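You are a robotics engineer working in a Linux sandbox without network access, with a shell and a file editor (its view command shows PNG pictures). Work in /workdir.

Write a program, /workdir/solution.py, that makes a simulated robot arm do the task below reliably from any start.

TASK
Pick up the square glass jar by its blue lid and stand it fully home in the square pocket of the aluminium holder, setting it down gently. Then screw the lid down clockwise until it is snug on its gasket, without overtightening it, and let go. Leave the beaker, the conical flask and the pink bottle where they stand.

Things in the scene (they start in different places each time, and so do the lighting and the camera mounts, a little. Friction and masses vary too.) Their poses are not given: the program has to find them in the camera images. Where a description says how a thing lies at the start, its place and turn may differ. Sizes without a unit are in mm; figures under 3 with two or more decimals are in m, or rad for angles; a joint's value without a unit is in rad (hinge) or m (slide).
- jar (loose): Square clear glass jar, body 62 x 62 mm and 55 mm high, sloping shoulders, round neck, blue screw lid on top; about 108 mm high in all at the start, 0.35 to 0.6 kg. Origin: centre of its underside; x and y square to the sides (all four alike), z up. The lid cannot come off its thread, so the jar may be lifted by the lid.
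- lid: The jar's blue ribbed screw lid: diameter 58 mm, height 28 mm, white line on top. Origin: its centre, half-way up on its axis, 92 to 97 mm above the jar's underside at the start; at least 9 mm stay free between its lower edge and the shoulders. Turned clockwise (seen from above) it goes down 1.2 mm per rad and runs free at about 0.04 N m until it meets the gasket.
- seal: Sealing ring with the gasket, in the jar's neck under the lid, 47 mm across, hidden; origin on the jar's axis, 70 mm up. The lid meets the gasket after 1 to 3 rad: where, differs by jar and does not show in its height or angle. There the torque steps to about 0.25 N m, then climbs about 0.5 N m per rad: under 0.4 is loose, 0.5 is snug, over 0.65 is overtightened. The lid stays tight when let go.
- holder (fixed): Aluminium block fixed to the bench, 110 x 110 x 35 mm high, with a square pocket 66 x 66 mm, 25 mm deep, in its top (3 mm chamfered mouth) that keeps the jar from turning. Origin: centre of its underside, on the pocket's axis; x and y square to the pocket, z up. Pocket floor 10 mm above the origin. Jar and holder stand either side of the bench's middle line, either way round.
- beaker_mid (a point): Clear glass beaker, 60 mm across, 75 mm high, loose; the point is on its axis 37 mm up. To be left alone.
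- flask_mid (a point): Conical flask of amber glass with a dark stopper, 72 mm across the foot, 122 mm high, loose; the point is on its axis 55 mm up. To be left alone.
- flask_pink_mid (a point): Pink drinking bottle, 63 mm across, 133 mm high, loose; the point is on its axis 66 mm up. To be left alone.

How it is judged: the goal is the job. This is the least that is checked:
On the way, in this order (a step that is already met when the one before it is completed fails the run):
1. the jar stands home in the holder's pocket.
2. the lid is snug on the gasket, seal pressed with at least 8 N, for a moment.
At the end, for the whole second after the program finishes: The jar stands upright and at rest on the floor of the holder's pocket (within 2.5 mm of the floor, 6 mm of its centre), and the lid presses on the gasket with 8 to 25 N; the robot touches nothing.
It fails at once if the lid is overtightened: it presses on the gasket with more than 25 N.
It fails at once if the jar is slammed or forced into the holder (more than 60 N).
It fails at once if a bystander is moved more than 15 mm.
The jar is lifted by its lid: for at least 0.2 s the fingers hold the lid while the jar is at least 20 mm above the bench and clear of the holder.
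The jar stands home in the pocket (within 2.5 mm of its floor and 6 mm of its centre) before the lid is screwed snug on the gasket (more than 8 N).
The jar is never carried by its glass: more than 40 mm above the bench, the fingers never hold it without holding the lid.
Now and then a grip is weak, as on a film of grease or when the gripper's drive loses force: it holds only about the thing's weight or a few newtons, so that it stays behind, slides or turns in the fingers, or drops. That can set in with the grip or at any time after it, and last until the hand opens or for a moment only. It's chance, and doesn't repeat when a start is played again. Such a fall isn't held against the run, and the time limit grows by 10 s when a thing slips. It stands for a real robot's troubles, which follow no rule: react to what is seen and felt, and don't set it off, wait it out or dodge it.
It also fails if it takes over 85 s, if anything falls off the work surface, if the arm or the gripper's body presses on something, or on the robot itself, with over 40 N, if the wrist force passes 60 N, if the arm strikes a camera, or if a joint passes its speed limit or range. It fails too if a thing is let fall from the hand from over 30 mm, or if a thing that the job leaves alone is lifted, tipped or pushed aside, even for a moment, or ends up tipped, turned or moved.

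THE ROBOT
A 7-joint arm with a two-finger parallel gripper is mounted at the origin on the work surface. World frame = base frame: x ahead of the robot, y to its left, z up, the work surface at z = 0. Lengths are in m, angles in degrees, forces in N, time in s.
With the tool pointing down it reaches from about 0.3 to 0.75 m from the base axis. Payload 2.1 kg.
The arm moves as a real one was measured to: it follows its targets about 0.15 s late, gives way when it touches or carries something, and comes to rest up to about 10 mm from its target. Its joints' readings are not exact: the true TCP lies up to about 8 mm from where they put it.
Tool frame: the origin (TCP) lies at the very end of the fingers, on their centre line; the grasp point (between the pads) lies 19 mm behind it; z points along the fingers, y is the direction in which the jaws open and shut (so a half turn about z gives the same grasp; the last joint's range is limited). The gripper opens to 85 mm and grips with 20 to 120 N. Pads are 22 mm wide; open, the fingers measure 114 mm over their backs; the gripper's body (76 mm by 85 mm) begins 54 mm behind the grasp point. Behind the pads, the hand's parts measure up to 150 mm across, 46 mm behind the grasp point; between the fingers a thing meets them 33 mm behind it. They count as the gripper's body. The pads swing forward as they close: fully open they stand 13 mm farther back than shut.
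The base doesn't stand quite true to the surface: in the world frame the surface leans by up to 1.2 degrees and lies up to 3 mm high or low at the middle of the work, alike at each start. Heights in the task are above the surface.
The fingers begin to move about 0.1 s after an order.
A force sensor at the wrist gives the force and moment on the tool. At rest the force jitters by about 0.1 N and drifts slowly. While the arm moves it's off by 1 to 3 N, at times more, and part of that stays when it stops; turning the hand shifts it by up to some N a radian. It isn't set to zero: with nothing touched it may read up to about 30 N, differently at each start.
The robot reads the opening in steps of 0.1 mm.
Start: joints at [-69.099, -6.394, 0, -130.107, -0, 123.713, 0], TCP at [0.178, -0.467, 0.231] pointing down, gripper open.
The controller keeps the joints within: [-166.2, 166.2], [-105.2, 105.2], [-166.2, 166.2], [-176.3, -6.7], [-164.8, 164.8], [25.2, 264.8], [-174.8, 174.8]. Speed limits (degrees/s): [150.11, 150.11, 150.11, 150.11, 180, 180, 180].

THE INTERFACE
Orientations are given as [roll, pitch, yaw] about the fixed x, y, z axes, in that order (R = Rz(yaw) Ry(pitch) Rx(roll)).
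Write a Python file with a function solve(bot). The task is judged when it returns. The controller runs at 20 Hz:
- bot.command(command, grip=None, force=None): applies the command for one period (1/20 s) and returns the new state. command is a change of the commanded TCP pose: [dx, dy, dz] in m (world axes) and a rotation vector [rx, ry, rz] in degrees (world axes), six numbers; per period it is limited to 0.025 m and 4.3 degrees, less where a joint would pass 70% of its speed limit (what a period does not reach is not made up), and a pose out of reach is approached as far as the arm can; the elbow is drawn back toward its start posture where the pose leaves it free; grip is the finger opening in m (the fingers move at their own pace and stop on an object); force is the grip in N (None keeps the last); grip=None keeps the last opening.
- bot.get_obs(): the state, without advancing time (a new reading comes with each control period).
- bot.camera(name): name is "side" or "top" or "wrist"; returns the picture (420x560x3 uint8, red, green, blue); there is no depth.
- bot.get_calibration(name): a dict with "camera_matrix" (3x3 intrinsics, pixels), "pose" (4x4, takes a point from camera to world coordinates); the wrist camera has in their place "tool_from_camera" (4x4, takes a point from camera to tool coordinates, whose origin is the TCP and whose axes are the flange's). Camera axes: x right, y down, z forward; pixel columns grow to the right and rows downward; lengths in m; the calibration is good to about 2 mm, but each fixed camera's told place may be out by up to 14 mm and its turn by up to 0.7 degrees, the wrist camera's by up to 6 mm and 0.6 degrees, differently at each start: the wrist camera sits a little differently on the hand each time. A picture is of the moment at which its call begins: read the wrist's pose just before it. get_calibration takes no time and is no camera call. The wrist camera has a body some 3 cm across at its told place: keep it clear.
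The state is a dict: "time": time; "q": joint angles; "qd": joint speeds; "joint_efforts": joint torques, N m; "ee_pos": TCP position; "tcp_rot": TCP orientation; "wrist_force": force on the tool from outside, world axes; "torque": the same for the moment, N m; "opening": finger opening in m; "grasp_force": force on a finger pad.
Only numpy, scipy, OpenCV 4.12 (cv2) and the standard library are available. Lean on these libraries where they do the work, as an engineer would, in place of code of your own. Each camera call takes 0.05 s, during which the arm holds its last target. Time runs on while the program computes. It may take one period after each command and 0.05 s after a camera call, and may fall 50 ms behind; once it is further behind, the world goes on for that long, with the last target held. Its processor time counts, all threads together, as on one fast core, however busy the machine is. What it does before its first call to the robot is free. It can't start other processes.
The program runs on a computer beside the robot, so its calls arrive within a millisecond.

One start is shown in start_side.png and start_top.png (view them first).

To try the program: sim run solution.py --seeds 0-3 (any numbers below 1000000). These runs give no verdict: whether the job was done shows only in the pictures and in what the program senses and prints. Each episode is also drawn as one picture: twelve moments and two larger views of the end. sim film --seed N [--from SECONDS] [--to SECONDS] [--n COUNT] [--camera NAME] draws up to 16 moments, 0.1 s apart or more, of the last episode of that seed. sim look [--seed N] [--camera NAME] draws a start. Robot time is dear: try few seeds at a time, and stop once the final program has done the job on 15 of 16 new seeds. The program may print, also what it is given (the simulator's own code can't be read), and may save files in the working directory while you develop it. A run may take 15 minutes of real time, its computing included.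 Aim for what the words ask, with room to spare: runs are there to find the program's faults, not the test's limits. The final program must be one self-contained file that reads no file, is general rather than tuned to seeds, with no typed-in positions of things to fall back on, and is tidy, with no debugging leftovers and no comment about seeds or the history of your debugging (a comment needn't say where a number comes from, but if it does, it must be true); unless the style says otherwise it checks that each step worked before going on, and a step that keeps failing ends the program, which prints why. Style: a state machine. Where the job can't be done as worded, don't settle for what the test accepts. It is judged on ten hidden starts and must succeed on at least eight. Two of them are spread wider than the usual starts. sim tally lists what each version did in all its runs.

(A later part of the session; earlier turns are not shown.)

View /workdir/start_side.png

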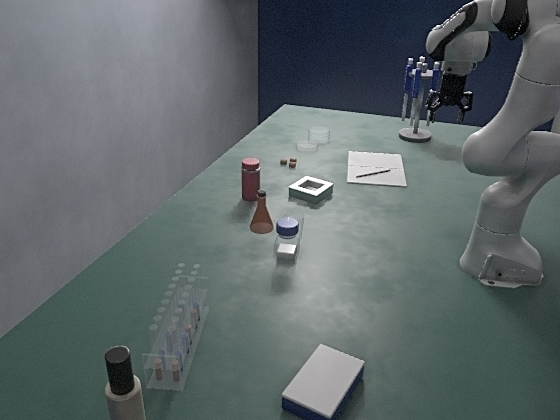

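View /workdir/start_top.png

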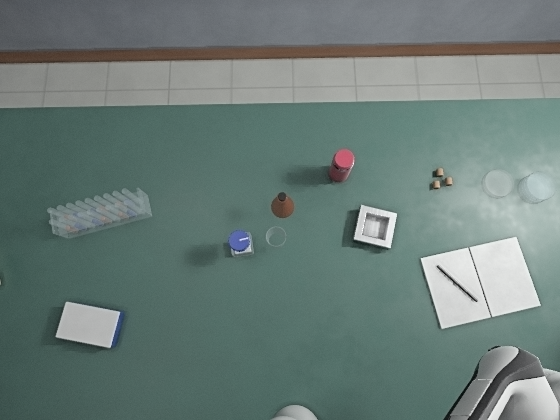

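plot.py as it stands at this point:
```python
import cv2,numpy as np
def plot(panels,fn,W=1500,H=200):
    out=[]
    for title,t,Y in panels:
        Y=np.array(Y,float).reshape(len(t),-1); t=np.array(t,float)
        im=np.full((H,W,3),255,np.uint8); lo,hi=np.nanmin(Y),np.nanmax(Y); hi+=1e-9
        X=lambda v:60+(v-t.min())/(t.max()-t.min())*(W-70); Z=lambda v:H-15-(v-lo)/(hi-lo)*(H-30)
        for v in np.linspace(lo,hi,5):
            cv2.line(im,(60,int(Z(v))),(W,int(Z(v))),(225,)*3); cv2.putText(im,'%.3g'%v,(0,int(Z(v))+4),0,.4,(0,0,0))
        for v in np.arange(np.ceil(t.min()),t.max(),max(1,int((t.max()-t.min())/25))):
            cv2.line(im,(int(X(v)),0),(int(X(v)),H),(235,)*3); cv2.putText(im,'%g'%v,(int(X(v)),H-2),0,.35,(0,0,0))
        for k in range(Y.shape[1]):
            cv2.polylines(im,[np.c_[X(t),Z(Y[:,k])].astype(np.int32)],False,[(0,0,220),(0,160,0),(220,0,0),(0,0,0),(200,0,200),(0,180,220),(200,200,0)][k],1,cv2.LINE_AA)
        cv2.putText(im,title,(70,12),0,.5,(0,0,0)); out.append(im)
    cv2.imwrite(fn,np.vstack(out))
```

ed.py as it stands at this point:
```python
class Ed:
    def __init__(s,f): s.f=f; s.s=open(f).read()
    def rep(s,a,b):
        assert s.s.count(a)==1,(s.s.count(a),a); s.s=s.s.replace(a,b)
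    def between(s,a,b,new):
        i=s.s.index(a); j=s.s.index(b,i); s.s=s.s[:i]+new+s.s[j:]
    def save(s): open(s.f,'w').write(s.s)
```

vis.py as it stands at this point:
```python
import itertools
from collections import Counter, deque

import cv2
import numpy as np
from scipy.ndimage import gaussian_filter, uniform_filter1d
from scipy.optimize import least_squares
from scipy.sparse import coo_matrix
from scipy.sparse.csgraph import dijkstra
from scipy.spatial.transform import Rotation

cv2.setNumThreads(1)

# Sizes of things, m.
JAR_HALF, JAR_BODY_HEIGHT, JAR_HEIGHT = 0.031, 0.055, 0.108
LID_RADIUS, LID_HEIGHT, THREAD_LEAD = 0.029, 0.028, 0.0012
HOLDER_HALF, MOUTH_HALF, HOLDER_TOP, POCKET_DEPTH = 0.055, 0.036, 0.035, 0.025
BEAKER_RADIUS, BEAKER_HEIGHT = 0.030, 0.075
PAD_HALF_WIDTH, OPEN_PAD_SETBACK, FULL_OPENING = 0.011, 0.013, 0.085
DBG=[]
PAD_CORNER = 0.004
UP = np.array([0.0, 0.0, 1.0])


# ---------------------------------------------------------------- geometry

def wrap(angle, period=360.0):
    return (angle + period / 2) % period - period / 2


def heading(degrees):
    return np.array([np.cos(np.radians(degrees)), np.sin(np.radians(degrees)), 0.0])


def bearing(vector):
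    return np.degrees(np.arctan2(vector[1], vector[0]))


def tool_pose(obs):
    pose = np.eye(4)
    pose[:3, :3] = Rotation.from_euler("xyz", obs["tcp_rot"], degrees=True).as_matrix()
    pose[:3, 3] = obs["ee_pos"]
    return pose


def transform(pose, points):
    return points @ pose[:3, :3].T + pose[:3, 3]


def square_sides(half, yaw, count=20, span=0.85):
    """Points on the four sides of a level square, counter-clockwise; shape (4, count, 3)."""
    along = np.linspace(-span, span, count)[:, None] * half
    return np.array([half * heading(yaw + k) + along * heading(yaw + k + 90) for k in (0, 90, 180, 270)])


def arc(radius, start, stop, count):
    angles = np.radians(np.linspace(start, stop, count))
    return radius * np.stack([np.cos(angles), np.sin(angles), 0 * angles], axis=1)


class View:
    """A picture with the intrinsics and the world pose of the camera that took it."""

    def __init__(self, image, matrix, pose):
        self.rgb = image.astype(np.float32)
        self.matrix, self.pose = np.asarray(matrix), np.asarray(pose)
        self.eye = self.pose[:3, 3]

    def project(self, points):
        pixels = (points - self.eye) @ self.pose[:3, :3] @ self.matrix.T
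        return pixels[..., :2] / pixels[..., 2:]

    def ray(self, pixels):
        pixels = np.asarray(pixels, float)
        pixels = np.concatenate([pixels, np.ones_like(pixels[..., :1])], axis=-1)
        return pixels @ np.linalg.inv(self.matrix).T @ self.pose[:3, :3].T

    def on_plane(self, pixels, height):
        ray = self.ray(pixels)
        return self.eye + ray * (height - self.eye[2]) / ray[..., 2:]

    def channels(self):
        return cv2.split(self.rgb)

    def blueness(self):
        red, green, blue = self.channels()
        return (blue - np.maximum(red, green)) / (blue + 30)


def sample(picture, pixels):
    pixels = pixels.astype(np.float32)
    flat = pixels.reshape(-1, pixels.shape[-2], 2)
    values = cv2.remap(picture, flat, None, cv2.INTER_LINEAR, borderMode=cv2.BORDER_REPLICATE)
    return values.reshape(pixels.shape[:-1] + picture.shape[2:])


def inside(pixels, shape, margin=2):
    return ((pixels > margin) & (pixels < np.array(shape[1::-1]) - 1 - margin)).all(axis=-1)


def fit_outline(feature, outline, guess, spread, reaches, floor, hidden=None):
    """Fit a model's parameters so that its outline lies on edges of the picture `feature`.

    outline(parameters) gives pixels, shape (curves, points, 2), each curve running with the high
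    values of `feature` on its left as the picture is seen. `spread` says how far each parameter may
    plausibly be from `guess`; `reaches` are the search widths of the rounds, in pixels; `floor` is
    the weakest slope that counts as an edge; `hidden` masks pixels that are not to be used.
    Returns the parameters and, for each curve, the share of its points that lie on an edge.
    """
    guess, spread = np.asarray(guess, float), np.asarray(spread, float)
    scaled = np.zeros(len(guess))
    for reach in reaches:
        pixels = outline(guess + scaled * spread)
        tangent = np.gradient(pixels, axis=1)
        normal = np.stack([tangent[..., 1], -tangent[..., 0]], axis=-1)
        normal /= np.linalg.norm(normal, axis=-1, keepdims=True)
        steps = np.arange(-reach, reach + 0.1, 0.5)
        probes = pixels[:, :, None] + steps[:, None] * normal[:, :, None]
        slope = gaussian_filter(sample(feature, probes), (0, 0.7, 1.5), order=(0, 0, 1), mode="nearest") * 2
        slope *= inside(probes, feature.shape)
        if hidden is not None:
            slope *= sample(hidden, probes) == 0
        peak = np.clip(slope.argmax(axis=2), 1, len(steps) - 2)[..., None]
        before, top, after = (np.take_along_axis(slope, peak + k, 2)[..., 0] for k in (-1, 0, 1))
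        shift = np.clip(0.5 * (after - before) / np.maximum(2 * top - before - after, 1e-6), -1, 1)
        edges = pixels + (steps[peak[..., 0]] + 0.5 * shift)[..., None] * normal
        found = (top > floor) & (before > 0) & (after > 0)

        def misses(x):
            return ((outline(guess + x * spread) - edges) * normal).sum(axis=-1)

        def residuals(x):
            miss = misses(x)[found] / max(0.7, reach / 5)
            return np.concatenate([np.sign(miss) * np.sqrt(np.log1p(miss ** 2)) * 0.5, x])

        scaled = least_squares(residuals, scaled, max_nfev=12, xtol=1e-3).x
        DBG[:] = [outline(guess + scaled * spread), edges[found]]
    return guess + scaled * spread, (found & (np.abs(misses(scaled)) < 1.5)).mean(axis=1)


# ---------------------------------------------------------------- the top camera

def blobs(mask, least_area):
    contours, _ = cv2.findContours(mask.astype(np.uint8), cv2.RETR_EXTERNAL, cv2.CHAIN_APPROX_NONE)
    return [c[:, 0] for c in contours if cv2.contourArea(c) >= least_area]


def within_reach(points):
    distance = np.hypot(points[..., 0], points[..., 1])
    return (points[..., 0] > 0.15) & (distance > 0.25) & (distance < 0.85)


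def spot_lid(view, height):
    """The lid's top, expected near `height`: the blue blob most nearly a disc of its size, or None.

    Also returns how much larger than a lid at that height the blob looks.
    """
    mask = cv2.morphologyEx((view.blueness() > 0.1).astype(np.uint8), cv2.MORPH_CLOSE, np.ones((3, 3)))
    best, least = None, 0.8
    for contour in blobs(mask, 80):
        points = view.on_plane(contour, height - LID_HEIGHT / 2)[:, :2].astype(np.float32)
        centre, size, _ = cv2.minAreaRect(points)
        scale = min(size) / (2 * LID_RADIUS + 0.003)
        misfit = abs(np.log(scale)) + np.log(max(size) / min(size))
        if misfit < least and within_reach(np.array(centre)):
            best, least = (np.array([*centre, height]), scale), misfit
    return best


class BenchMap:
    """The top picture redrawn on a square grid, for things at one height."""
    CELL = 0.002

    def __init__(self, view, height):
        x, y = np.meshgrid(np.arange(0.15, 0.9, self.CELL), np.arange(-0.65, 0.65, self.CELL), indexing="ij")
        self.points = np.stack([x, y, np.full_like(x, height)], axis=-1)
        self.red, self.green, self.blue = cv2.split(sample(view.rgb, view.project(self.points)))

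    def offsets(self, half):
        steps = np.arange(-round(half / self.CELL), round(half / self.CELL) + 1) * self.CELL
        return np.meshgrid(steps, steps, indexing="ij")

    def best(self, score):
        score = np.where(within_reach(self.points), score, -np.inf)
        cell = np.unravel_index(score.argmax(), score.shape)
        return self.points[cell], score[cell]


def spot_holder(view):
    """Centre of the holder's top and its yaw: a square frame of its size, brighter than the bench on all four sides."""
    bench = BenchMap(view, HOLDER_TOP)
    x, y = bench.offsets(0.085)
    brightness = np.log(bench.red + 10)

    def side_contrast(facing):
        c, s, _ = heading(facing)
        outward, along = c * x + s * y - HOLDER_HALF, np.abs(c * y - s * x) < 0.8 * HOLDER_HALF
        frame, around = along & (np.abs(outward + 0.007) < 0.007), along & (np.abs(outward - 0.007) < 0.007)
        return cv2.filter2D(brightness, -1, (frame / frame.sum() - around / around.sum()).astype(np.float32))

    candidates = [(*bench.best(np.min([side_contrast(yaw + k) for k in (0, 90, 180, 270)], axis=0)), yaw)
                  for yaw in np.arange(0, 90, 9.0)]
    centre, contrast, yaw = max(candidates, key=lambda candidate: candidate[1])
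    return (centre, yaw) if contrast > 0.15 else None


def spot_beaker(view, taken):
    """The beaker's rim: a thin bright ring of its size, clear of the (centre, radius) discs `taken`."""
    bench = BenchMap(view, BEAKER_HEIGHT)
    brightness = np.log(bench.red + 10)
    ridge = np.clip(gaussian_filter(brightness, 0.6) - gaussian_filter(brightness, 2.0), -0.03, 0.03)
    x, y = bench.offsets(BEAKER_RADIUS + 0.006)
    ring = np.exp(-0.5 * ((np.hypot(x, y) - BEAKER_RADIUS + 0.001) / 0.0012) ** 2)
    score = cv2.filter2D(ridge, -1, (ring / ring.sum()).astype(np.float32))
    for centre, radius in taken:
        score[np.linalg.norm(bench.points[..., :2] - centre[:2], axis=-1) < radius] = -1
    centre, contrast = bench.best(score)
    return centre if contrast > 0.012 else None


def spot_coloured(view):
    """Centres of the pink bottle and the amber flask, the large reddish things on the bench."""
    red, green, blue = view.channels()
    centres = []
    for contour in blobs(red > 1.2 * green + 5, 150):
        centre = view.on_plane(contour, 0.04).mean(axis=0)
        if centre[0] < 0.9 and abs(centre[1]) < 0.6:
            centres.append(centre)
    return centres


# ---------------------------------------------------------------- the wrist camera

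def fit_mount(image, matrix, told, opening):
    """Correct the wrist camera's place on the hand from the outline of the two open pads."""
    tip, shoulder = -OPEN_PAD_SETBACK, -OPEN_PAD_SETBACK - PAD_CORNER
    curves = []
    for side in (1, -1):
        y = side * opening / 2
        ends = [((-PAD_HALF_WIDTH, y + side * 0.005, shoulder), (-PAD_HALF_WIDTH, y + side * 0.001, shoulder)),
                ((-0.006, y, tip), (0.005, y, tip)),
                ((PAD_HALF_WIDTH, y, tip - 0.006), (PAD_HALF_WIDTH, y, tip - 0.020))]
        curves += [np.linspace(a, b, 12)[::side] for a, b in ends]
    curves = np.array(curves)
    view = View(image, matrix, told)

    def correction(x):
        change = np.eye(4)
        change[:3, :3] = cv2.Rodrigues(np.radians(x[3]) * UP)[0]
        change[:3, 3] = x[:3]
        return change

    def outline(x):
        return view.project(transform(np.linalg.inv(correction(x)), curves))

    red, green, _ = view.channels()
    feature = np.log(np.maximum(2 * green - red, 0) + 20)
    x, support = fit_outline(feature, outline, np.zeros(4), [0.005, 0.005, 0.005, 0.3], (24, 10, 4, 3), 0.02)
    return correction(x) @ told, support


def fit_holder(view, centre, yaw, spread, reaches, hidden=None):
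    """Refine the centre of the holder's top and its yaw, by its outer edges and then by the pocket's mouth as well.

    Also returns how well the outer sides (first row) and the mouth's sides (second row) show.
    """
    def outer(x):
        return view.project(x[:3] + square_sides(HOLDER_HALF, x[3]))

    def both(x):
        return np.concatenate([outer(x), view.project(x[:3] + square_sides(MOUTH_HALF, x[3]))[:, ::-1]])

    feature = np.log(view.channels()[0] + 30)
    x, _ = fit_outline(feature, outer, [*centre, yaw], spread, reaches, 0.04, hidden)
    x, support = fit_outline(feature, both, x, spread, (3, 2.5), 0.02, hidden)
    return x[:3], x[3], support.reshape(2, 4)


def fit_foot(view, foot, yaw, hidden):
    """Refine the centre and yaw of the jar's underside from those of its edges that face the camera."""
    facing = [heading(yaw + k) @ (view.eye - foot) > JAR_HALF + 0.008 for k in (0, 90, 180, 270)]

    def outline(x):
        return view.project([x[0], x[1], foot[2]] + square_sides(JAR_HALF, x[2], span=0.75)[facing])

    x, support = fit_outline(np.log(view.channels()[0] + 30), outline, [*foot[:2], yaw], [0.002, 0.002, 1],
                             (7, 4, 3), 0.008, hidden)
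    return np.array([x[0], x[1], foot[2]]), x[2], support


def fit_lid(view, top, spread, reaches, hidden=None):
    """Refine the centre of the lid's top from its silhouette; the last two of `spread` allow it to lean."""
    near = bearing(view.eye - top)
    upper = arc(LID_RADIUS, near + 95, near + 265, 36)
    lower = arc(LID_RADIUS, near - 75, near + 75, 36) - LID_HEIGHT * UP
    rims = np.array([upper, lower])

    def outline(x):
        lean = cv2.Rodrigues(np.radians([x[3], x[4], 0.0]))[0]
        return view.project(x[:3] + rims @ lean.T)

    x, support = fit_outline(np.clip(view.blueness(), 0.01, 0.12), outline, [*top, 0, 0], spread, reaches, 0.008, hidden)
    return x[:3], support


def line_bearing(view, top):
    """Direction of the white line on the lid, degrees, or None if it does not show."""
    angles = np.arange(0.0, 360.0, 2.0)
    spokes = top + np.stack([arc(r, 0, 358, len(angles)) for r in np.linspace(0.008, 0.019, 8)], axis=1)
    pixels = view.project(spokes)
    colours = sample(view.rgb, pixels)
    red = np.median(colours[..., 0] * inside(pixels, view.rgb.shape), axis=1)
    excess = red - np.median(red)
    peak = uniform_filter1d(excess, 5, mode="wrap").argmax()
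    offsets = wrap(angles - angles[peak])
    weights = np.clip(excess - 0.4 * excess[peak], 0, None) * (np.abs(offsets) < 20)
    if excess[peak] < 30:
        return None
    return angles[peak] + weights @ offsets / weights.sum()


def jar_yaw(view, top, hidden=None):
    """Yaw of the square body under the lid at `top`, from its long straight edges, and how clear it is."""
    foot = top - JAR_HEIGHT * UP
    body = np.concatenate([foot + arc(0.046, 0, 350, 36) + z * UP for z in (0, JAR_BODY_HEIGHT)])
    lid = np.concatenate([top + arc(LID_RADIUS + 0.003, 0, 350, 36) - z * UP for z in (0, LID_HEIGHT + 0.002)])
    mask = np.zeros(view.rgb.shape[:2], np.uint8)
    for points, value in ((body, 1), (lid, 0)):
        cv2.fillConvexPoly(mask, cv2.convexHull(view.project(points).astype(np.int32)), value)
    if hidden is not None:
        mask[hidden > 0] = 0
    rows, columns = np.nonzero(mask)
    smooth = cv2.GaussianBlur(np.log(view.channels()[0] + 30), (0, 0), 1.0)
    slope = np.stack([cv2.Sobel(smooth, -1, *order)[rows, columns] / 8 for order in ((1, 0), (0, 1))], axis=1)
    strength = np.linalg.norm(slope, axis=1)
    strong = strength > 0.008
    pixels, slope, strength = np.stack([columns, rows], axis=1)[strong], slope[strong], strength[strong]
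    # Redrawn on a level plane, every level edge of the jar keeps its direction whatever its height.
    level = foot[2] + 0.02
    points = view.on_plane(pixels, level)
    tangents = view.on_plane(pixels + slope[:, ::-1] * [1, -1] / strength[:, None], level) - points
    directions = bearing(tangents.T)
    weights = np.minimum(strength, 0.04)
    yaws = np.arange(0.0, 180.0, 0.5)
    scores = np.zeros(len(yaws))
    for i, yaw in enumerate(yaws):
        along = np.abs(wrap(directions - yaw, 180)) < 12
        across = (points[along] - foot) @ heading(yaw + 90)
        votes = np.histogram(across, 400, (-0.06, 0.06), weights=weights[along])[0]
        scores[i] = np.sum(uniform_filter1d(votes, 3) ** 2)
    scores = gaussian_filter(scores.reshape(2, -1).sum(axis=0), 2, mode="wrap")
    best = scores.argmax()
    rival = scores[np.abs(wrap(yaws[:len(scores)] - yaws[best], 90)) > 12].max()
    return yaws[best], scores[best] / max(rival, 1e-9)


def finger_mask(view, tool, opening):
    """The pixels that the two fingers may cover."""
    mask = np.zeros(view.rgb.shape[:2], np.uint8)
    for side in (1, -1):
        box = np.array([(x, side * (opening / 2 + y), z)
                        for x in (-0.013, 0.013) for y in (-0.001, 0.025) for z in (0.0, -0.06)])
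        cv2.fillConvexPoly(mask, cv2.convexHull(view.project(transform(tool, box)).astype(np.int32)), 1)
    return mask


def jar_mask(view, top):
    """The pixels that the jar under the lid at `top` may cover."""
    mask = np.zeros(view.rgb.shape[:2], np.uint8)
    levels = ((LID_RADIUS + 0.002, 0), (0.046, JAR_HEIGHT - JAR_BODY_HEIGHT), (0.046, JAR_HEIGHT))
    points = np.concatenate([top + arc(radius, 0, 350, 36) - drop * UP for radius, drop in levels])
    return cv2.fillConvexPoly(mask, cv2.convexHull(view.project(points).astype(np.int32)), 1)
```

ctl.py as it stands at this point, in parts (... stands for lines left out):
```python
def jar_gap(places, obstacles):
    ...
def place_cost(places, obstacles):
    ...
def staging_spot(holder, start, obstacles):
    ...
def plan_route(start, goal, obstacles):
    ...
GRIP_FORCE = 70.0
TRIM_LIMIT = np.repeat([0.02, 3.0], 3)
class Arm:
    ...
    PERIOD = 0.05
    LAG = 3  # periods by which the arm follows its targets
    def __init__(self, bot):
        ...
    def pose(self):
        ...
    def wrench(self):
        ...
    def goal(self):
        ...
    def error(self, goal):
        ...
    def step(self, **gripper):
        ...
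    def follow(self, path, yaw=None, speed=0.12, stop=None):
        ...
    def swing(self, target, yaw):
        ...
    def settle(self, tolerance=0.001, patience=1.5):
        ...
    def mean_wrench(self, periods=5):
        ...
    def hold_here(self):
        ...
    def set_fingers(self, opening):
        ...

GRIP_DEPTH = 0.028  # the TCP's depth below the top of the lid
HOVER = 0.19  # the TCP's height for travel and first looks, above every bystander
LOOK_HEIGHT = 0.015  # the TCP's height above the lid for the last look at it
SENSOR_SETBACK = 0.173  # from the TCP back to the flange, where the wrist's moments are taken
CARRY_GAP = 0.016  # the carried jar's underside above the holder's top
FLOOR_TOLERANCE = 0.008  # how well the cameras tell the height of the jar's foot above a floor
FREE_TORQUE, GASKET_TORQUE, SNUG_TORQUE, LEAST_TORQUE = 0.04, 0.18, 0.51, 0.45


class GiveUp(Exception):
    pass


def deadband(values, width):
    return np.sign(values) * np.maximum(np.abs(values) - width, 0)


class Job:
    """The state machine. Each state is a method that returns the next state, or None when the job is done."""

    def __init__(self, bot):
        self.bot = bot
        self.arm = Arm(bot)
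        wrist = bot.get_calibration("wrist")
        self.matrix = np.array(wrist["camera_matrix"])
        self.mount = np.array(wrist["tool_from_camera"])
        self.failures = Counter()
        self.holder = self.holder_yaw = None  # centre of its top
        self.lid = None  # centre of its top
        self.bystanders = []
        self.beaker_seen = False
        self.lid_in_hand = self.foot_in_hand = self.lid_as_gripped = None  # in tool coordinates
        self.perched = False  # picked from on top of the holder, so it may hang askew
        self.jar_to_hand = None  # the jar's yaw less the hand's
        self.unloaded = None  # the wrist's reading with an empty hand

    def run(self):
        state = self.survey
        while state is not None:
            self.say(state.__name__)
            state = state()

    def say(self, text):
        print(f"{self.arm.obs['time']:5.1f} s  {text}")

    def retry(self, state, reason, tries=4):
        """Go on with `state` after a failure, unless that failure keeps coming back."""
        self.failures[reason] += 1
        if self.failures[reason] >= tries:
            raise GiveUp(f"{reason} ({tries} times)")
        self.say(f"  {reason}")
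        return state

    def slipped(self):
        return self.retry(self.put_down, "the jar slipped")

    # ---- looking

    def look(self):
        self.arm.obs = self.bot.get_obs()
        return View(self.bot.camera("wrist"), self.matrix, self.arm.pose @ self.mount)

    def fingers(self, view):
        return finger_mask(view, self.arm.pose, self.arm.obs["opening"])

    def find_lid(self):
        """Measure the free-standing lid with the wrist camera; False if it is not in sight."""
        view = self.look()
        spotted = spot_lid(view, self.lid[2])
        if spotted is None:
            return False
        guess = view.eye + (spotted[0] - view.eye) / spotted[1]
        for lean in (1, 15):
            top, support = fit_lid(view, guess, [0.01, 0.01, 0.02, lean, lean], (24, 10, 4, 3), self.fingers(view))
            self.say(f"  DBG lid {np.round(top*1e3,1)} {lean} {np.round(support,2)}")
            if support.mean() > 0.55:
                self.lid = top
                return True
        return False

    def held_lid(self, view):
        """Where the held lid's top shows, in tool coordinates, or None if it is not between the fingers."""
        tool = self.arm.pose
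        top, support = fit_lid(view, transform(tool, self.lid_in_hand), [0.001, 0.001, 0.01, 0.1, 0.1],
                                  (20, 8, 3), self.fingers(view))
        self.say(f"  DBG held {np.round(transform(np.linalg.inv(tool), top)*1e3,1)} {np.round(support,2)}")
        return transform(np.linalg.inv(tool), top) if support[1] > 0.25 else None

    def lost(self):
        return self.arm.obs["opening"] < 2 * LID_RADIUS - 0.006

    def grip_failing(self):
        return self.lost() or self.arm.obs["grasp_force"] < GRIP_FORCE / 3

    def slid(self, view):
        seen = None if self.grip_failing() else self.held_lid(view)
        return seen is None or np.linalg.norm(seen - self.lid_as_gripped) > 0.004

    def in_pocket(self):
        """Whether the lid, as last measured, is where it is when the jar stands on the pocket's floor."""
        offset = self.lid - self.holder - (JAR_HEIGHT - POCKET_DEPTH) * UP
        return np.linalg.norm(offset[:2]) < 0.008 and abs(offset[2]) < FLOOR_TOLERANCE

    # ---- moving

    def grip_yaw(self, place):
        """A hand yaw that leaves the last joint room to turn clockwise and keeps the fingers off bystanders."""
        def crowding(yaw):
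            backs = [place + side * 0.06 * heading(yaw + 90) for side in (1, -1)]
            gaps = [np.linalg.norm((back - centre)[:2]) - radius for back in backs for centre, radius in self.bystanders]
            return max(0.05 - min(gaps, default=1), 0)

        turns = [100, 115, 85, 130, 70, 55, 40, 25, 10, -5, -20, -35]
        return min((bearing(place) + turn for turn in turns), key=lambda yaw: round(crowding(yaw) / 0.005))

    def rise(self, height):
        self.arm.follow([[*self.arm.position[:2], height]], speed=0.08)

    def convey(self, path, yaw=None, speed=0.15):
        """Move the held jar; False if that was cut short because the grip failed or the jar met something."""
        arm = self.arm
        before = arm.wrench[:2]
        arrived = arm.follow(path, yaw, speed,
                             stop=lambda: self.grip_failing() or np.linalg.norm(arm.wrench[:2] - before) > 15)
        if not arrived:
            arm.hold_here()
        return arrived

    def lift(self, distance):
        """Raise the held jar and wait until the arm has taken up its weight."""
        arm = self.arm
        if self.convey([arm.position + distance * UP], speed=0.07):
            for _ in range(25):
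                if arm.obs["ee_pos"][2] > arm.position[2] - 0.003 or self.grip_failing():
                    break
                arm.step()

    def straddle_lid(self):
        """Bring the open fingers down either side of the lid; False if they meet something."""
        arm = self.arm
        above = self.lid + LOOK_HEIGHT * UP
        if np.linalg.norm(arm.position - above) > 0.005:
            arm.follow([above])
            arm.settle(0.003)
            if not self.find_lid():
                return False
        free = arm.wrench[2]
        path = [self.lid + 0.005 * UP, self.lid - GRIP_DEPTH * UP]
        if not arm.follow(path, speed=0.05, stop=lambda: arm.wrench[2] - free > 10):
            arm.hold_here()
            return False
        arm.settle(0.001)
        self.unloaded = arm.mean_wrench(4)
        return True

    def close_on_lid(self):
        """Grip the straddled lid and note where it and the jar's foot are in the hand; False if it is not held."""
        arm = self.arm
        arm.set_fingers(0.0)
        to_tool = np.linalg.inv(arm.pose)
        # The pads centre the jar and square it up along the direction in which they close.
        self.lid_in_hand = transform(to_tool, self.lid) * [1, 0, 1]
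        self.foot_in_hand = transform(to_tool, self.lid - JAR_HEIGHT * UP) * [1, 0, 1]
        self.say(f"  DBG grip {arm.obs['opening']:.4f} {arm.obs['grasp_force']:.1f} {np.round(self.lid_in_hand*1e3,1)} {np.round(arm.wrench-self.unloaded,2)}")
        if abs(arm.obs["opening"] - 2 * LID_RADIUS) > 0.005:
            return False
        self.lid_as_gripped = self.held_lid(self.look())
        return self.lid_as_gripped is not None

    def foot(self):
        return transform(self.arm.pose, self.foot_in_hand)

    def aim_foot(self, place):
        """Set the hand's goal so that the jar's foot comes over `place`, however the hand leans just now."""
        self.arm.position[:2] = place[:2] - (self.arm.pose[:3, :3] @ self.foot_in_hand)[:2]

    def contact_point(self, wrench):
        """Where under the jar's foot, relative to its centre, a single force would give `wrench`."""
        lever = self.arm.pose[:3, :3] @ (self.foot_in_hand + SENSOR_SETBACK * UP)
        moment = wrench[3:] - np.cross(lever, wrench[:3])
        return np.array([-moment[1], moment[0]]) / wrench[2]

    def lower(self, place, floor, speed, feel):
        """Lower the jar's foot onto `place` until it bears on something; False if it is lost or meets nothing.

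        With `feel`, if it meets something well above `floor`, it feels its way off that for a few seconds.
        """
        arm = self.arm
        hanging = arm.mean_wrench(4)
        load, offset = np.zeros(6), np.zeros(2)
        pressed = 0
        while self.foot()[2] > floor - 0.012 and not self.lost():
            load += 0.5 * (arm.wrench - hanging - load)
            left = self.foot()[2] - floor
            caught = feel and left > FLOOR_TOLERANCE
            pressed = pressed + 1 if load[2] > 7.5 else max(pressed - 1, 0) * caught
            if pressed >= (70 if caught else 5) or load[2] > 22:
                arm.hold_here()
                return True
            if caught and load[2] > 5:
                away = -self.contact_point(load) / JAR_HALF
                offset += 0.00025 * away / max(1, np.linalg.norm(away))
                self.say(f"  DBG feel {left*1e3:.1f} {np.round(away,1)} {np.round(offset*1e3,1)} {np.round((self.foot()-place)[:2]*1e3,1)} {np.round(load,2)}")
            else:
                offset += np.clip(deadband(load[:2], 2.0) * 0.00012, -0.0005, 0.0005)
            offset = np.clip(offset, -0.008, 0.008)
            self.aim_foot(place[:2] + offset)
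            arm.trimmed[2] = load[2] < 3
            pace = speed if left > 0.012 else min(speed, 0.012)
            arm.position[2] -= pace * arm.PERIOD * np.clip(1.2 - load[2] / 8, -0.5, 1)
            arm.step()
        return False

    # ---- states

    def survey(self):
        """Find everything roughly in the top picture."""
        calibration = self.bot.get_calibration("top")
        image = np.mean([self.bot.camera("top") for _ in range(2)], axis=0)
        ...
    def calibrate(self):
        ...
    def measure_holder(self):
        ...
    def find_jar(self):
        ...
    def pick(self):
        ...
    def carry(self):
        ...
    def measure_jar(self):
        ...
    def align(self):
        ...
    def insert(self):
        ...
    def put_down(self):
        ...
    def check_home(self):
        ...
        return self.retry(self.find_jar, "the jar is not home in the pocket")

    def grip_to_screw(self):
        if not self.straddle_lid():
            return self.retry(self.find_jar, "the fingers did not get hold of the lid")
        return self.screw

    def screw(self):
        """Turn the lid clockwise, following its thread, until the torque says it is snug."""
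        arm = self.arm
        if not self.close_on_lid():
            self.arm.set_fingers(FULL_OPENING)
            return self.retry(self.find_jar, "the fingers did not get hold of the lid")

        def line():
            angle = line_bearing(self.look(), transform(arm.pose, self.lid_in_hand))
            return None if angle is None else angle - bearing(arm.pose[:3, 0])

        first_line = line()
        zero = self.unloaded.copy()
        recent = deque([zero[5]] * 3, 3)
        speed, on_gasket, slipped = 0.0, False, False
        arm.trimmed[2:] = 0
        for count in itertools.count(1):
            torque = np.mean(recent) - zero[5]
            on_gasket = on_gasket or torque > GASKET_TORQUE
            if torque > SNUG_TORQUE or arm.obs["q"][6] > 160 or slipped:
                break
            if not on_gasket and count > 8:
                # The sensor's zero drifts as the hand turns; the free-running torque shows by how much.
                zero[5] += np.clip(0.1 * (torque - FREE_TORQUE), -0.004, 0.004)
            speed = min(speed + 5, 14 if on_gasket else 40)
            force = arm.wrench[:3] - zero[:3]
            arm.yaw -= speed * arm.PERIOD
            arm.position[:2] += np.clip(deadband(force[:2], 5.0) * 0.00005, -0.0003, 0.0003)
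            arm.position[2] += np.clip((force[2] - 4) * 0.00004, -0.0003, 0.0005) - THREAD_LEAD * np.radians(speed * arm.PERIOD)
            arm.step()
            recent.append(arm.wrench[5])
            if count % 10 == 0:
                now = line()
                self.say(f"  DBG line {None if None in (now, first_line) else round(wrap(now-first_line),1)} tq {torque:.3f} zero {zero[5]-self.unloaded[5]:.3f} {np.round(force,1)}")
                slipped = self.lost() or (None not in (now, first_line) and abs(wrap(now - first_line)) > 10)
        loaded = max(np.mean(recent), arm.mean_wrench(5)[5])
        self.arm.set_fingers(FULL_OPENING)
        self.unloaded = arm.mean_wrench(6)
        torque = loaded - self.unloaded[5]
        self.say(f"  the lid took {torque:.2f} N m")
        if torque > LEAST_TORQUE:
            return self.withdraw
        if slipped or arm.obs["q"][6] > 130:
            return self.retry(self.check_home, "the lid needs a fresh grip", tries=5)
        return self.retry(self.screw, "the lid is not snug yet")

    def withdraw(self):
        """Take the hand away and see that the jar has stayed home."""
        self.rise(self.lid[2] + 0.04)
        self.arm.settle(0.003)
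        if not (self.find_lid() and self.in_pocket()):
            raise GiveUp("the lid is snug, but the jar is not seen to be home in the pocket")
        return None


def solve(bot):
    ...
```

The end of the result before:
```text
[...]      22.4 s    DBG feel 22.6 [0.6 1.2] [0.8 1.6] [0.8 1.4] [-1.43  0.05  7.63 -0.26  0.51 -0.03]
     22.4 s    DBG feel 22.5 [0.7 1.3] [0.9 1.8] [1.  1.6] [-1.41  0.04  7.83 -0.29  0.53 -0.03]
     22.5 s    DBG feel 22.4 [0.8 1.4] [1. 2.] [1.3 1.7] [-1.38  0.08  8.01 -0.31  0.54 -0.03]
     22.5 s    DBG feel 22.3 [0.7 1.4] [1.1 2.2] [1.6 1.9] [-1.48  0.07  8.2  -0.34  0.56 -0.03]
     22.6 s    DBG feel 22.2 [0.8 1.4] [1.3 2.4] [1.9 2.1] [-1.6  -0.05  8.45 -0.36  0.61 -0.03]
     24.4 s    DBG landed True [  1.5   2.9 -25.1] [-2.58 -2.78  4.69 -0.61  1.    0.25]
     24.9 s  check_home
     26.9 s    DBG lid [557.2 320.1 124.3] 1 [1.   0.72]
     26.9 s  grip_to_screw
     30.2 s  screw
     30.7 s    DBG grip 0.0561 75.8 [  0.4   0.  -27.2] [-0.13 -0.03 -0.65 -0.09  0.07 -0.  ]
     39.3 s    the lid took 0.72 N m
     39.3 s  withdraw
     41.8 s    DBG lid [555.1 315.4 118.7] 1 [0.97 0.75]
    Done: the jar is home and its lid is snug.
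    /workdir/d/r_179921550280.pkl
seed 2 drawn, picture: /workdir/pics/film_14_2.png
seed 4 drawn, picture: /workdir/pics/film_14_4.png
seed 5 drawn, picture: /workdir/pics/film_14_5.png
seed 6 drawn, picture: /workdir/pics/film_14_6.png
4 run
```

```bash
cd /workdir; cat > tq.py <<'E'
import sys,pickle,numpy as np
from plot import plot
P=[]
for f in sys.argv[1:]:
    C,log,pics=pickle.load(open(f,'rb'))
    op=np.array([l[2]['opening'] for l in log]); k=np.nonzero(op<.06)[0]; e=k[-1]; b=e
    while op[b]<.06: b-=1
    L=log[b-5:e+12]; g=lambda n:np.array([l[2][n] for l in L]); t=g('time')
    T=g('torque')-g('torque')[0]; F=g('wrist_force')-g('wrist_force')[0]
    P+=[(f+' Tz, q7/200, gf/100',t,np.c_[T[:,2],g('q')[:,6]/200,g('grasp_force')/100]),('F',t,F)]
plot(P,'p.png',H=210)
E
python3 tq.py d/r_179921550062.pkl d/r_179921550280.pkl d/r_179921550525.pkl d/r_179921550052.pkl
```

View /workdir/p.png

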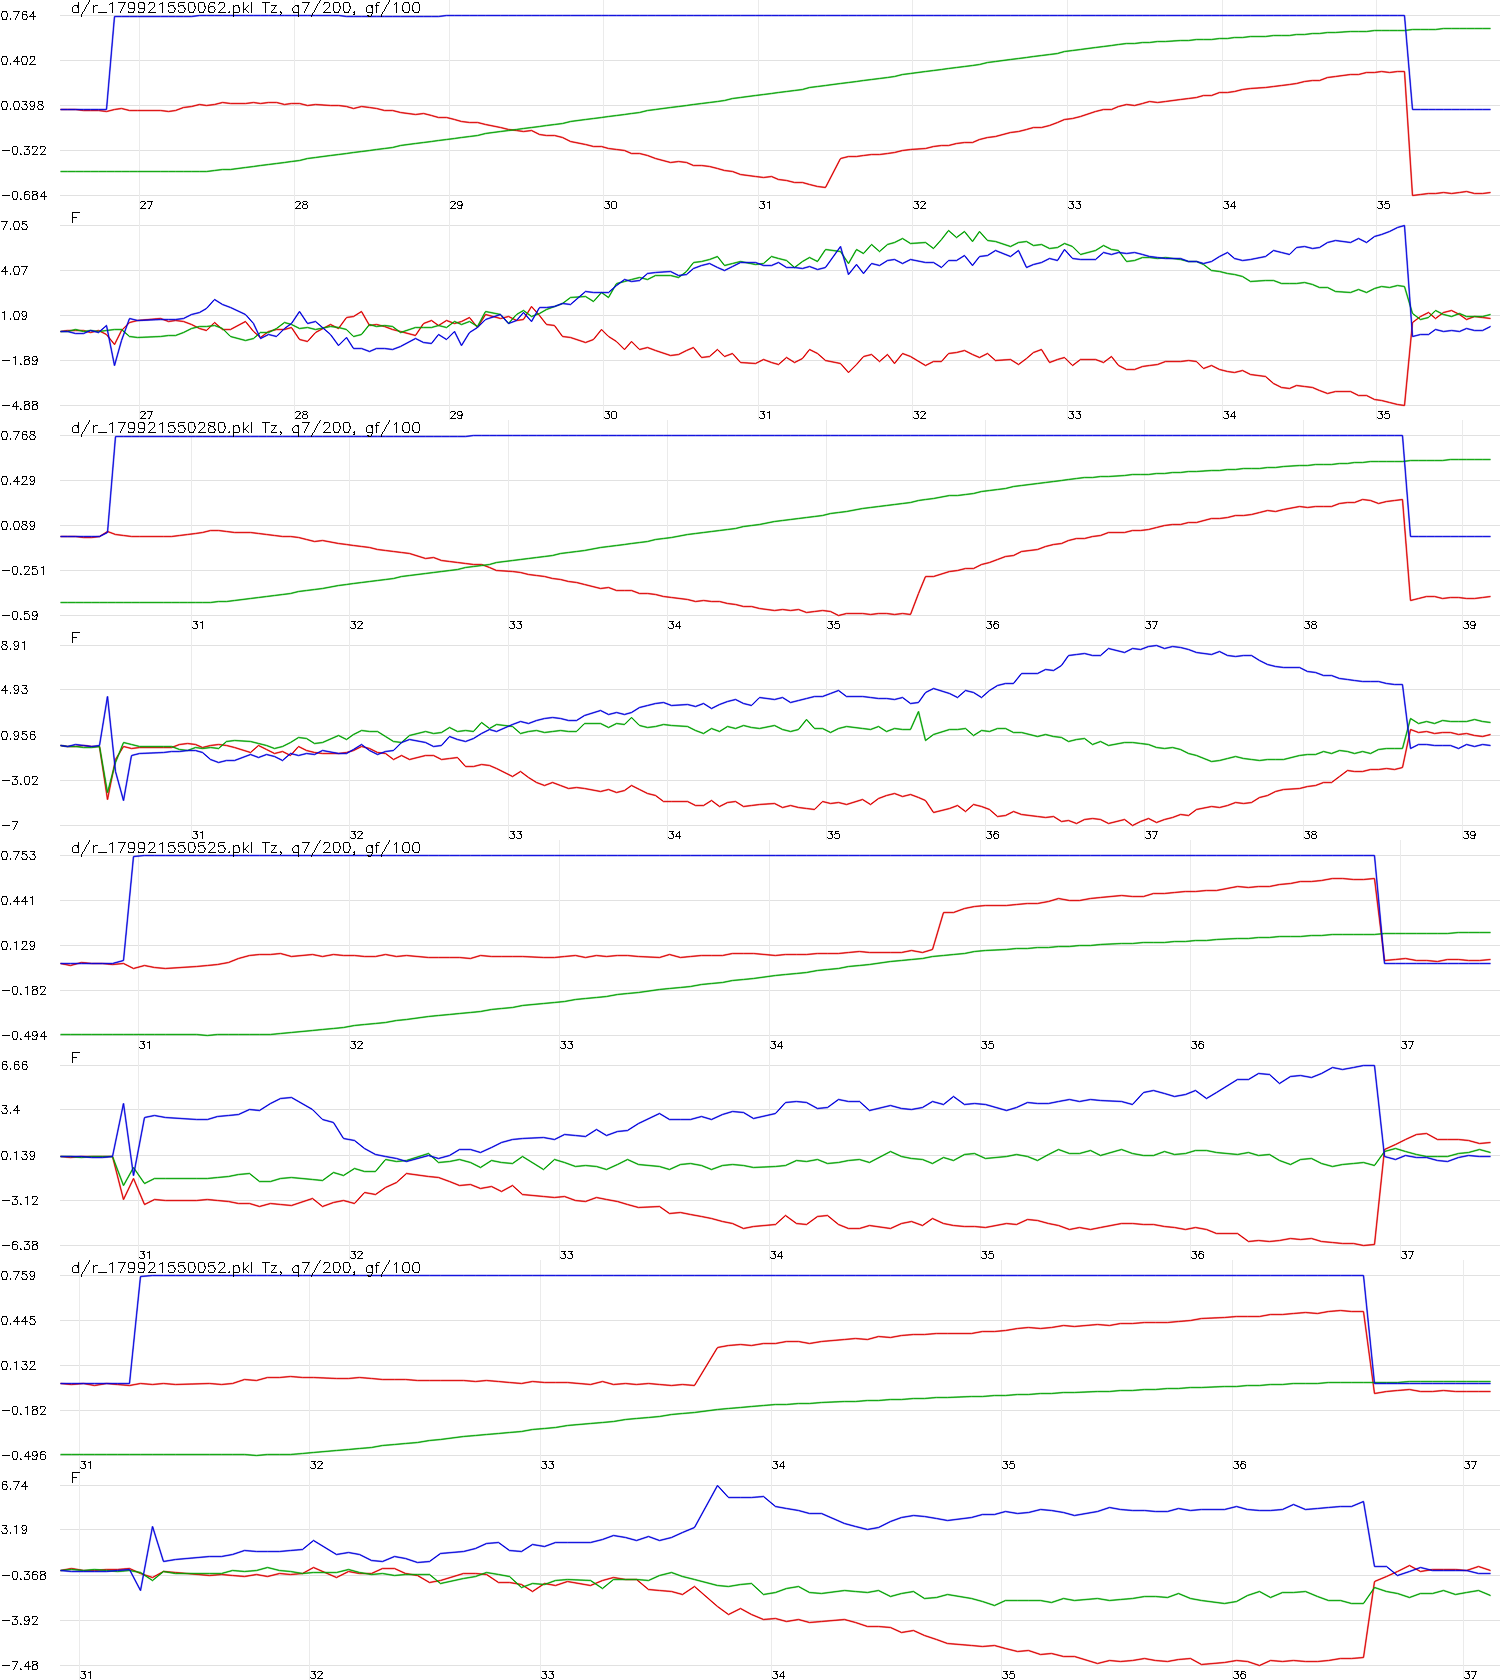

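```bash
cd /workdir; python3 - <<'E'
from ed import Ed
v=Ed('vis.py')
v.between("def line_bearing","def jar_yaw",'''def line_bearing(view, top):
    """Direction of the white line on the lid whose top is at `top`, degrees modulo 180, or None if it does not show."""
    steps = np.arange(-0.022, 0.022, 0.0005)
    x, y = np.meshgrid(steps, steps)
    pixels = view.project(top + np.stack([x, y, 0 * x], axis=-1))
    seen = inside(pixels, view.rgb.shape) & (np.hypot(x, y) < 0.022)
    pale = seen & (sample(view.blueness(), pixels) < 0.15)
    for contour in sorted(blobs(pale, 60), key=cv2.contourArea, reverse=True):
        shape = cv2.moments(contour)
        stretch = complex(shape["mu20"] - shape["mu02"], 2 * shape["mu11"])
        if abs(stretch) > 0.6 * (shape["mu20"] + shape["mu02"]):
            return np.angle(stretch, deg=True) / 2
    return None


''')
v.save()
c=Ed('ctl.py')
c.rep("FREE_TORQUE, GASKET_TORQUE, SNUG_TORQUE, LEAST_TORQUE = 0.04, 0.18, 0.51, 0.45",'''GASKET_TORQUE, TORQUE_PER_DEGREE = 0.25, np.radians(0.5)  # N m where the lid meets the gasket, and its climb after
SNUG_TORQUE, LEAST_TORQUE, MOST_TORQUE = 0.5, 0.46, 0.65''')
c.between("    def screw(self)","    def withdraw",'''    def screw(self):
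        """Turn the lid until it should be snug, then let go and read how much torque it really held."""
        arm = self.arm
        if not self.close_on_lid():
            arm.set_fingers(FULL_OPENING)
            return self.retry(self.find_jar, "the fingers did not get hold of the lid")
        finished = self.turn_lid()
        loaded = arm.mean_wrench(6)[5]
        arm.set_fingers(FULL_OPENING)
        self.unloaded = arm.mean_wrench(6)
        torque = loaded - self.unloaded[5]
        self.say(f"  the lid held {torque:.2f} N m")
        if torque > MOST_TORQUE:
            raise GiveUp("the lid is overtightened")
        if torque > LEAST_TORQUE:
            return self.withdraw
        if finished and torque > GASKET_TORQUE:
            return self.retry(self.screw, "the lid is not snug yet")
        return self.retry(self.check_home, "the lid needs a fresh grip", tries=5)

''')
c.rep("    # ---- states",'''    def line_in_hand(self):
        angle = line_bearing(self.look(), transform(self.arm.pose, self.lid_in_hand))
        return None if angle is None else angle - bearing(self.arm.pose[:3, 0])

    def turn_lid(self):
        """Turn the gripped lid clockwise to snug; False if the fingers slip or the last joint runs out first.

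        The torque sensor's zero can drift with the hand's turn almost as fast as the gasket's torque climbs,
        so it is trusted over a few degrees only: to find the step at the gasket and its height.
        From there on the torque is reckoned from the angle turned.
        """
        arm = self.arm
        first_line = self.line_in_hand()
        readings = deque([self.unloaded[5]] * 2, 2)
        lately = deque([(0.0, self.unloaded[5])])  # (angle, reading) over the last few degrees
        turned, speed = 0.0, 0.0
        torque = step_angle = step_base = None
        arm.trimmed[2:] = 0
        for count in range(1, 400):
            speed = min(speed + 5, 40 if torque is None and turned > 8 else 14)
            force = arm.wrench[:3] - self.unloaded[:3]
            arm.yaw -= speed * arm.PERIOD
            arm.position[:2] += np.clip(deadband(force[:2], 5.0) * 0.00005, -0.0003, 0.0003)
            arm.position[2] += np.clip((force[2] - 5) * 0.00004, -0.0003, 0.0005)
            arm.position[2] -= THREAD_LEAD * np.radians(speed * arm.PERIOD)
            before = bearing(arm.pose[:3, 0])
            if count % 8 == 0:
                line = self.line_in_hand()
                self.say(f"  DBG line {None if None in (line, first_line) else round(wrap(line-first_line,180),1)} {turned:.0f} {torque}")
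                if None not in (line, first_line) and abs(wrap(line - first_line, 180)) > 8:
                    self.say("  the fingers slip round the lid")
                    return False
            arm.step()
            advance = wrap(before - bearing(arm.pose[:3, 0]))
            turned += advance
            readings.append(arm.wrench[5])
            reading = np.mean(readings)
            if torque is None:
                while len(lately) > 1 and lately[0][0] < turned - 10:
                    lately.popleft()
                step_base = min(value for _, value in lately)
                lately.append((turned, reading))
                if reading - step_base > 0.13:
                    torque, step_angle = GASKET_TORQUE, turned
                    self.say(f"  DBG step at {turned:.1f}")
            else:
                torque += TORQUE_PER_DEGREE * advance
                if turned - step_angle < 5:
                    torque = max(torque, reading - step_base)
                if torque > SNUG_TORQUE:
                    self.say(f"  DBG stop at {turned:.1f}")
                    return True
            if self.grip_failing() or arm.obs["q"][6] > 160:
                break
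        return False

    # ---- states''')
c.rep('''            self.aim_foot(place[:2] + offset)
''','''            self.aim_foot(place[:2] + offset)
            if 0.02 < left < 0.034 and round(arm.obs["time"]*20) % 6 == 0: self.look()  # DBG
''')
c.save()
E
cat vis.py ctl.py wrap.py > dev.py; sim run dev.py --seeds 5,6,2 | grep -v "DBG held" | awk '/feel/{if(n++%5)next}1'
```

```text
seed 5: ran (39.13 s, 0.38 s of it while the program computed)
  peaks (forces smoothed over 0.04 s; joint_speed as a share of its limit): {'wrist_N': 9.2, 'joint_speed': 0.38}
  printed:
      0.0 s  survey
      0.0 s    DBG [0.508 0.076 0.108] [ 0.526 -0.242  0.035] [[0.638, 0.047], [0.782, 0.05], [0.558, -0.012]]
      0.0 s  calibrate
      3.4 s    DBG mount [ 3.9  2.8 -2.8] [1. 1. 1. 1. 1. 1.]
      3.4 s  measure_holder
      3.5 s    DBG holder [ 535.4 -250.    27.4] 52.8 [[0.   1.   1.   1.  ]
     [1.   1.   0.55 0.85]]
      3.5 s  find_jar
      5.4 s    DBG lid [512.4  73.6 109.3] 1 [1.   0.78]
      5.4 s  pick
      7.0 s    DBG lid [512.2  74.9 109.1] 1 [1.   0.39]
     10.7 s    DBG grip 0.0563 75.3 [  0.2   0.  -27.3] [ 0.81  0.19  0.64  0.04 -0.2   0.  ]
     12.0 s  carry
     12.0 s    DBG gap 0.036 0.036 [ 0.493 -0.132  0.027]
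     14.2 s  measure_jar
     14.4 s    DBG jar yaw 12.0 6.1
     14.4 s    DBG foot [ 2. -1. -0.] 12.0 [1.]
     14.4 s  align
     16.2 s    DBG holder [ 536.8 -248.4   27.5] 52.8 [0.   1.   1.   0.25 0.   0.1  0.05 0.  ] foot [ 537.6 -251.8   41.5]
     17.2 s  insert
     18.4 s    DBG feel 30.0 [ 1.6 -0.4] [ 0.2 -0.1] [-0.3  0.8] [-0.17  0.52  5.23  0.2   0.28 -0.01]
     18.7 s    DBG feel 29.7 [ 1.5 -0.5] [ 1.4 -0.4] [0.3 0.5] [-0.16  0.71  7.14  0.3   0.34 -0.02]
     20.5 s    DBG landed True [  3.7  -0.  -19.4] [-4.9   4.45  5.62  1.07  1.2   0.1 ]
     21.0 s  check_home
     23.4 s    DBG lid [ 538.2 -249.2  115.8] 1 [1.   0.58]
     23.4 s  grip_to_screw
     26.6 s  screw
     27.1 s    DBG grip 0.0564 75.6 [  0.1   0.  -28.9] [ 0.71 -0.51  0.64 -0.1  -0.16 -0.  ]
     27.6 s    DBG line -0.3 1 None
     28.0 s    DBG line -0.1 6 None
     28.5 s    DBG line -0.1 11 None
     28.9 s    DBG line -0.2 25 None
     29.4 s    DBG line -0.2 41 None
     29.8 s    DBG line -0.1 57 None
     30.3 s    DBG line -0.2 73 None
     30.7 s    DBG line 0.0 89 None
     31.2 s    DBG line -0.4 105 None
     31.6 s    DBG line -0.3 121 None
     32.1 s    DBG line -0.5 137 None
     32.4 s    DBG step at 146.6
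     32.5 s    DBG line 0.5 151 0.2928618575138449
     33.0 s    DBG line 0.8 158 0.35364826681449824
     33.4 s    DBG line 1.3 164 0.4027746957676519
     33.9 s    DBG line 1.7 170 0.4516898519617427
     34.3 s    DBG stop at 175.3
     35.4 s    the lid held 0.54 N m
     35.4 s  withdraw
     37.8 s    DBG lid [ 536.2 -251.2  111.2] 1 [0.97 0.69]
    Done: the jar is home and its lid is snug.
    /workdir/d/r_179921567528.pkl
seed 6: ran (42.83 s, 0.38 s of it while the program computed)
  peaks (forces smoothed over 0.04 s; joint_speed as a share of its limit): {'wrist_N': 13.09, 'joint_speed': 0.22}
  printed:
      0.0 s  survey
      0.0 s    DBG [ 0.502 -0.215  0.108] [0.544 0.316 0.035] [[0.757, 0.149], [0.498, -0.03]]
      0.0 s  calibrate
      5.4 s    DBG mount [-0.1  2.3  4.3] [1. 1. 1. 1. 1. 1.]
      5.4 s  measure_holder
      5.5 s    DBG holder [556.5 318.2  41. ] 75.6 [[0.6 1.  1.  1. ]
     [1.  0.2 1.  1. ]]
      5.5 s  find_jar
      7.9 s    DBG lid [ 505.6 -213.1  110.3] 1 [1.   0.81]
      7.9 s  pick
      9.2 s    DBG lid [ 506.  -210.7  107.7] 1 [0.97 0.64]
     12.6 s    DBG grip 0.0563 75.9 [ -0.2   0.  -27.1] [ 0.85 -0.38 -0.74 -0.06 -0.12  0.  ]
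     14.1 s  carry
     14.1 s    DBG gap 0.055 0.109 [0.514 0.201 0.041]
     17.6 s  measure_jar
     17.8 s    DBG jar yaw 49.5 6.9
     17.8 s    DBG foot [ 1.  -0.5  0. ] 49.3 [1.]
     17.8 s  align
     19.6 s    DBG holder [555.6 319.4  41.2] 75.6 [0.25 0.05 1.   1.   0.   0.   0.   0.  ] foot [560.4 318.1  55.1]
     20.5 s  insert
     22.2 s    DBG feel 23.1 [0.8 1.1] [0.2 0.2] [-0.4  0.3] [-0.41  0.32  5.16 -0.09  0.23  0.  ]
     22.5 s    DBG feel 22.7 [0.8 1.2] [0.8 1.2] [0.4 1.2] [-1.22  0.24  7.29 -0.2   0.49 -0.03]
     24.5 s    DBG landed True [  1.5   2.5 -25.2] [-2.68 -2.3   4.66 -0.41  0.99  0.24]
     25.0 s  check_home
     27.1 s    DBG lid [557.3 320.1 124.4] 1 [1.   0.69]
     27.1 s  grip_to_screw
     30.4 s  screw
     30.9 s    DBG grip 0.0563 75.9 [  0.5   0.  -27.3] [ 0.   -0.14 -2.04 -0.1   0.08  0.01]
     31.3 s    DBG line -0.3 1 None
     31.8 s    DBG line -0.0 6 None
     32.2 s    DBG line 0.0 12 None
     32.7 s    DBG line 0.2 26 None
     33.1 s    DBG line -0.1 42 None
     33.6 s    DBG line 1.0 58 None
     34.0 s    DBG line 0.2 74 None
     34.5 s    DBG line -1.0 90 None
     34.9 s    DBG line -0.8 106 None
     35.4 s    DBG line -0.5 122 None
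     35.8 s    DBG line -0.4 138 None
     36.3 s    DBG line -0.7 154 None
     36.5 s    DBG step at 160.8
     36.7 s    DBG line 0.3 167 0.3316966908136789
     37.2 s    DBG line 0.3 174 0.385700236896711
     37.6 s    DBG line 0.1 179 0.43511871694552484
     38.1 s    DBG line 0.6 185 0.48458455037330295
     38.2 s    DBG stop at 186.8
     39.3 s    the lid held 0.54 N m
     39.3 s  withdraw
     41.5 s    DBG lid [557.5 316.6 119.3] 1 [1.   0.72]
    Done: the jar is home and its lid is snug.
    /workdir/d/r_179921567862.pkl
seed 2: ran (41.6 s, 0.35 s of it while the program computed)
  peaks (forces smoothed over 0.04 s; joint_speed as a share of its limit): {'wrist_N': 9.66, 'joint_speed': 0.33}
  printed:
      0.0 s  survey
      0.0 s    DBG [ 0.401 -0.332  0.108] [0.63  0.286 0.035] [[0.68, 0.006], [0.807, -0.044], [0.52, 0.032]]
      0.0 s  calibrate
      4.5 s    DBG mount [-4.6  2.2 -0.6] [1. 1. 1. 1. 1. 1.]
      4.5 s  measure_holder
      4.5 s    DBG holder [620.9 278.7  38.7] 53.7 [[1.   1.   1.   1.  ]
     [1.   1.   0.95 1.  ]]
      4.5 s  find_jar
      7.3 s    DBG lid [ 390.2 -335.5  111.3] 1 [1.   0.78]
      7.3 s  pick
      8.8 s    DBG lid [ 391.5 -333.7  109.2] 1 [0.97 0.72]
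     12.6 s    DBG grip 0.0561 75.2 [ -0.5   0.  -27.5] [ 0.17 -0.27  0.04 -0.05 -0.01 -0.02]
     14.0 s  carry
     14.0 s    DBG gap 0.057 0.303 [0.558 0.17  0.039]
     18.1 s  measure_jar
     18.4 s    DBG jar yaw 72.0 4.6
     18.4 s    DBG foot [ 0.7 -1.5  0. ] 72.2 [1. 1.]
     18.4 s  align
     20.2 s    DBG holder [619.2 280.8  38.6] 53.6 [0.   0.3  1.   0.95 0.   0.   0.15 0.  ] foot [625.9 276.6  53. ]
     21.0 s  insert
     22.6 s    DBG feel 25.5 [1.2 0.2] [0.5 0. ] [-0.5  0.6] [-0.44 -0.08  5.87 -0.05  0.33 -0.01]
     22.9 s    DBG feel 25.0 [1.3 0.6] [1.7 0.5] [1.4 1.4] [-1.37  0.12  7.82 -0.11  0.66 -0.03]
     25.0 s    DBG landed True [  3.6   1.1 -22.5] [-3.36 -1.97  5.11 -0.66  0.87  0.02]
     25.5 s  check_home
     27.7 s    DBG lid [622.9 279.5 122.8] 1 [1.   0.64]
     27.7 s  grip_to_screw
     30.9 s  screw
     31.4 s    DBG grip 0.0563 75.3 [  0.2  -0.  -28.1] [ 0.58  0.3  -1.67  0.04 -0.07 -0.01]
     31.9 s    DBG line -0.0 1 None
     32.4 s    DBG line -0.0 5 None
     32.8 s    DBG line -0.1 11 None
     33.2 s    DBG line -0.2 25 None
     33.7 s    DBG line -0.0 41 None
     34.1 s    DBG line -0.3 57 None
     34.6 s    DBG line -0.3 73 None
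     35.0 s    DBG line 0.1 89 None
     35.5 s    DBG line -0.4 105 None
     35.9 s    DBG step at 116.5
     36.0 s    DBG line 0.2 120 0.3095878951644449
     36.4 s    DBG line -0.1 128 0.37711454558745106
     36.9 s    DBG line 0.4 133 0.4264629714784077
     37.3 s    DBG line 0.1 139 0.4753423496575643
     37.5 s    DBG stop at 142.0
     38.6 s    the lid held 0.54 N m
     38.6 s  withdraw
     40.2 s    DBG lid [623.1 279.1 119.4] 1 [1.   0.72]
    Done: the jar is home and its lid is snug.
    /workdir/d/r_179921568274.pkl
seed 2 drawn, picture: /workdir/pics/film_17_2.png
seed 5 drawn, picture: /workdir/pics/film_17_5.png
seed 6 drawn, picture: /workdir/pics/film_17_6.png
3 run
```

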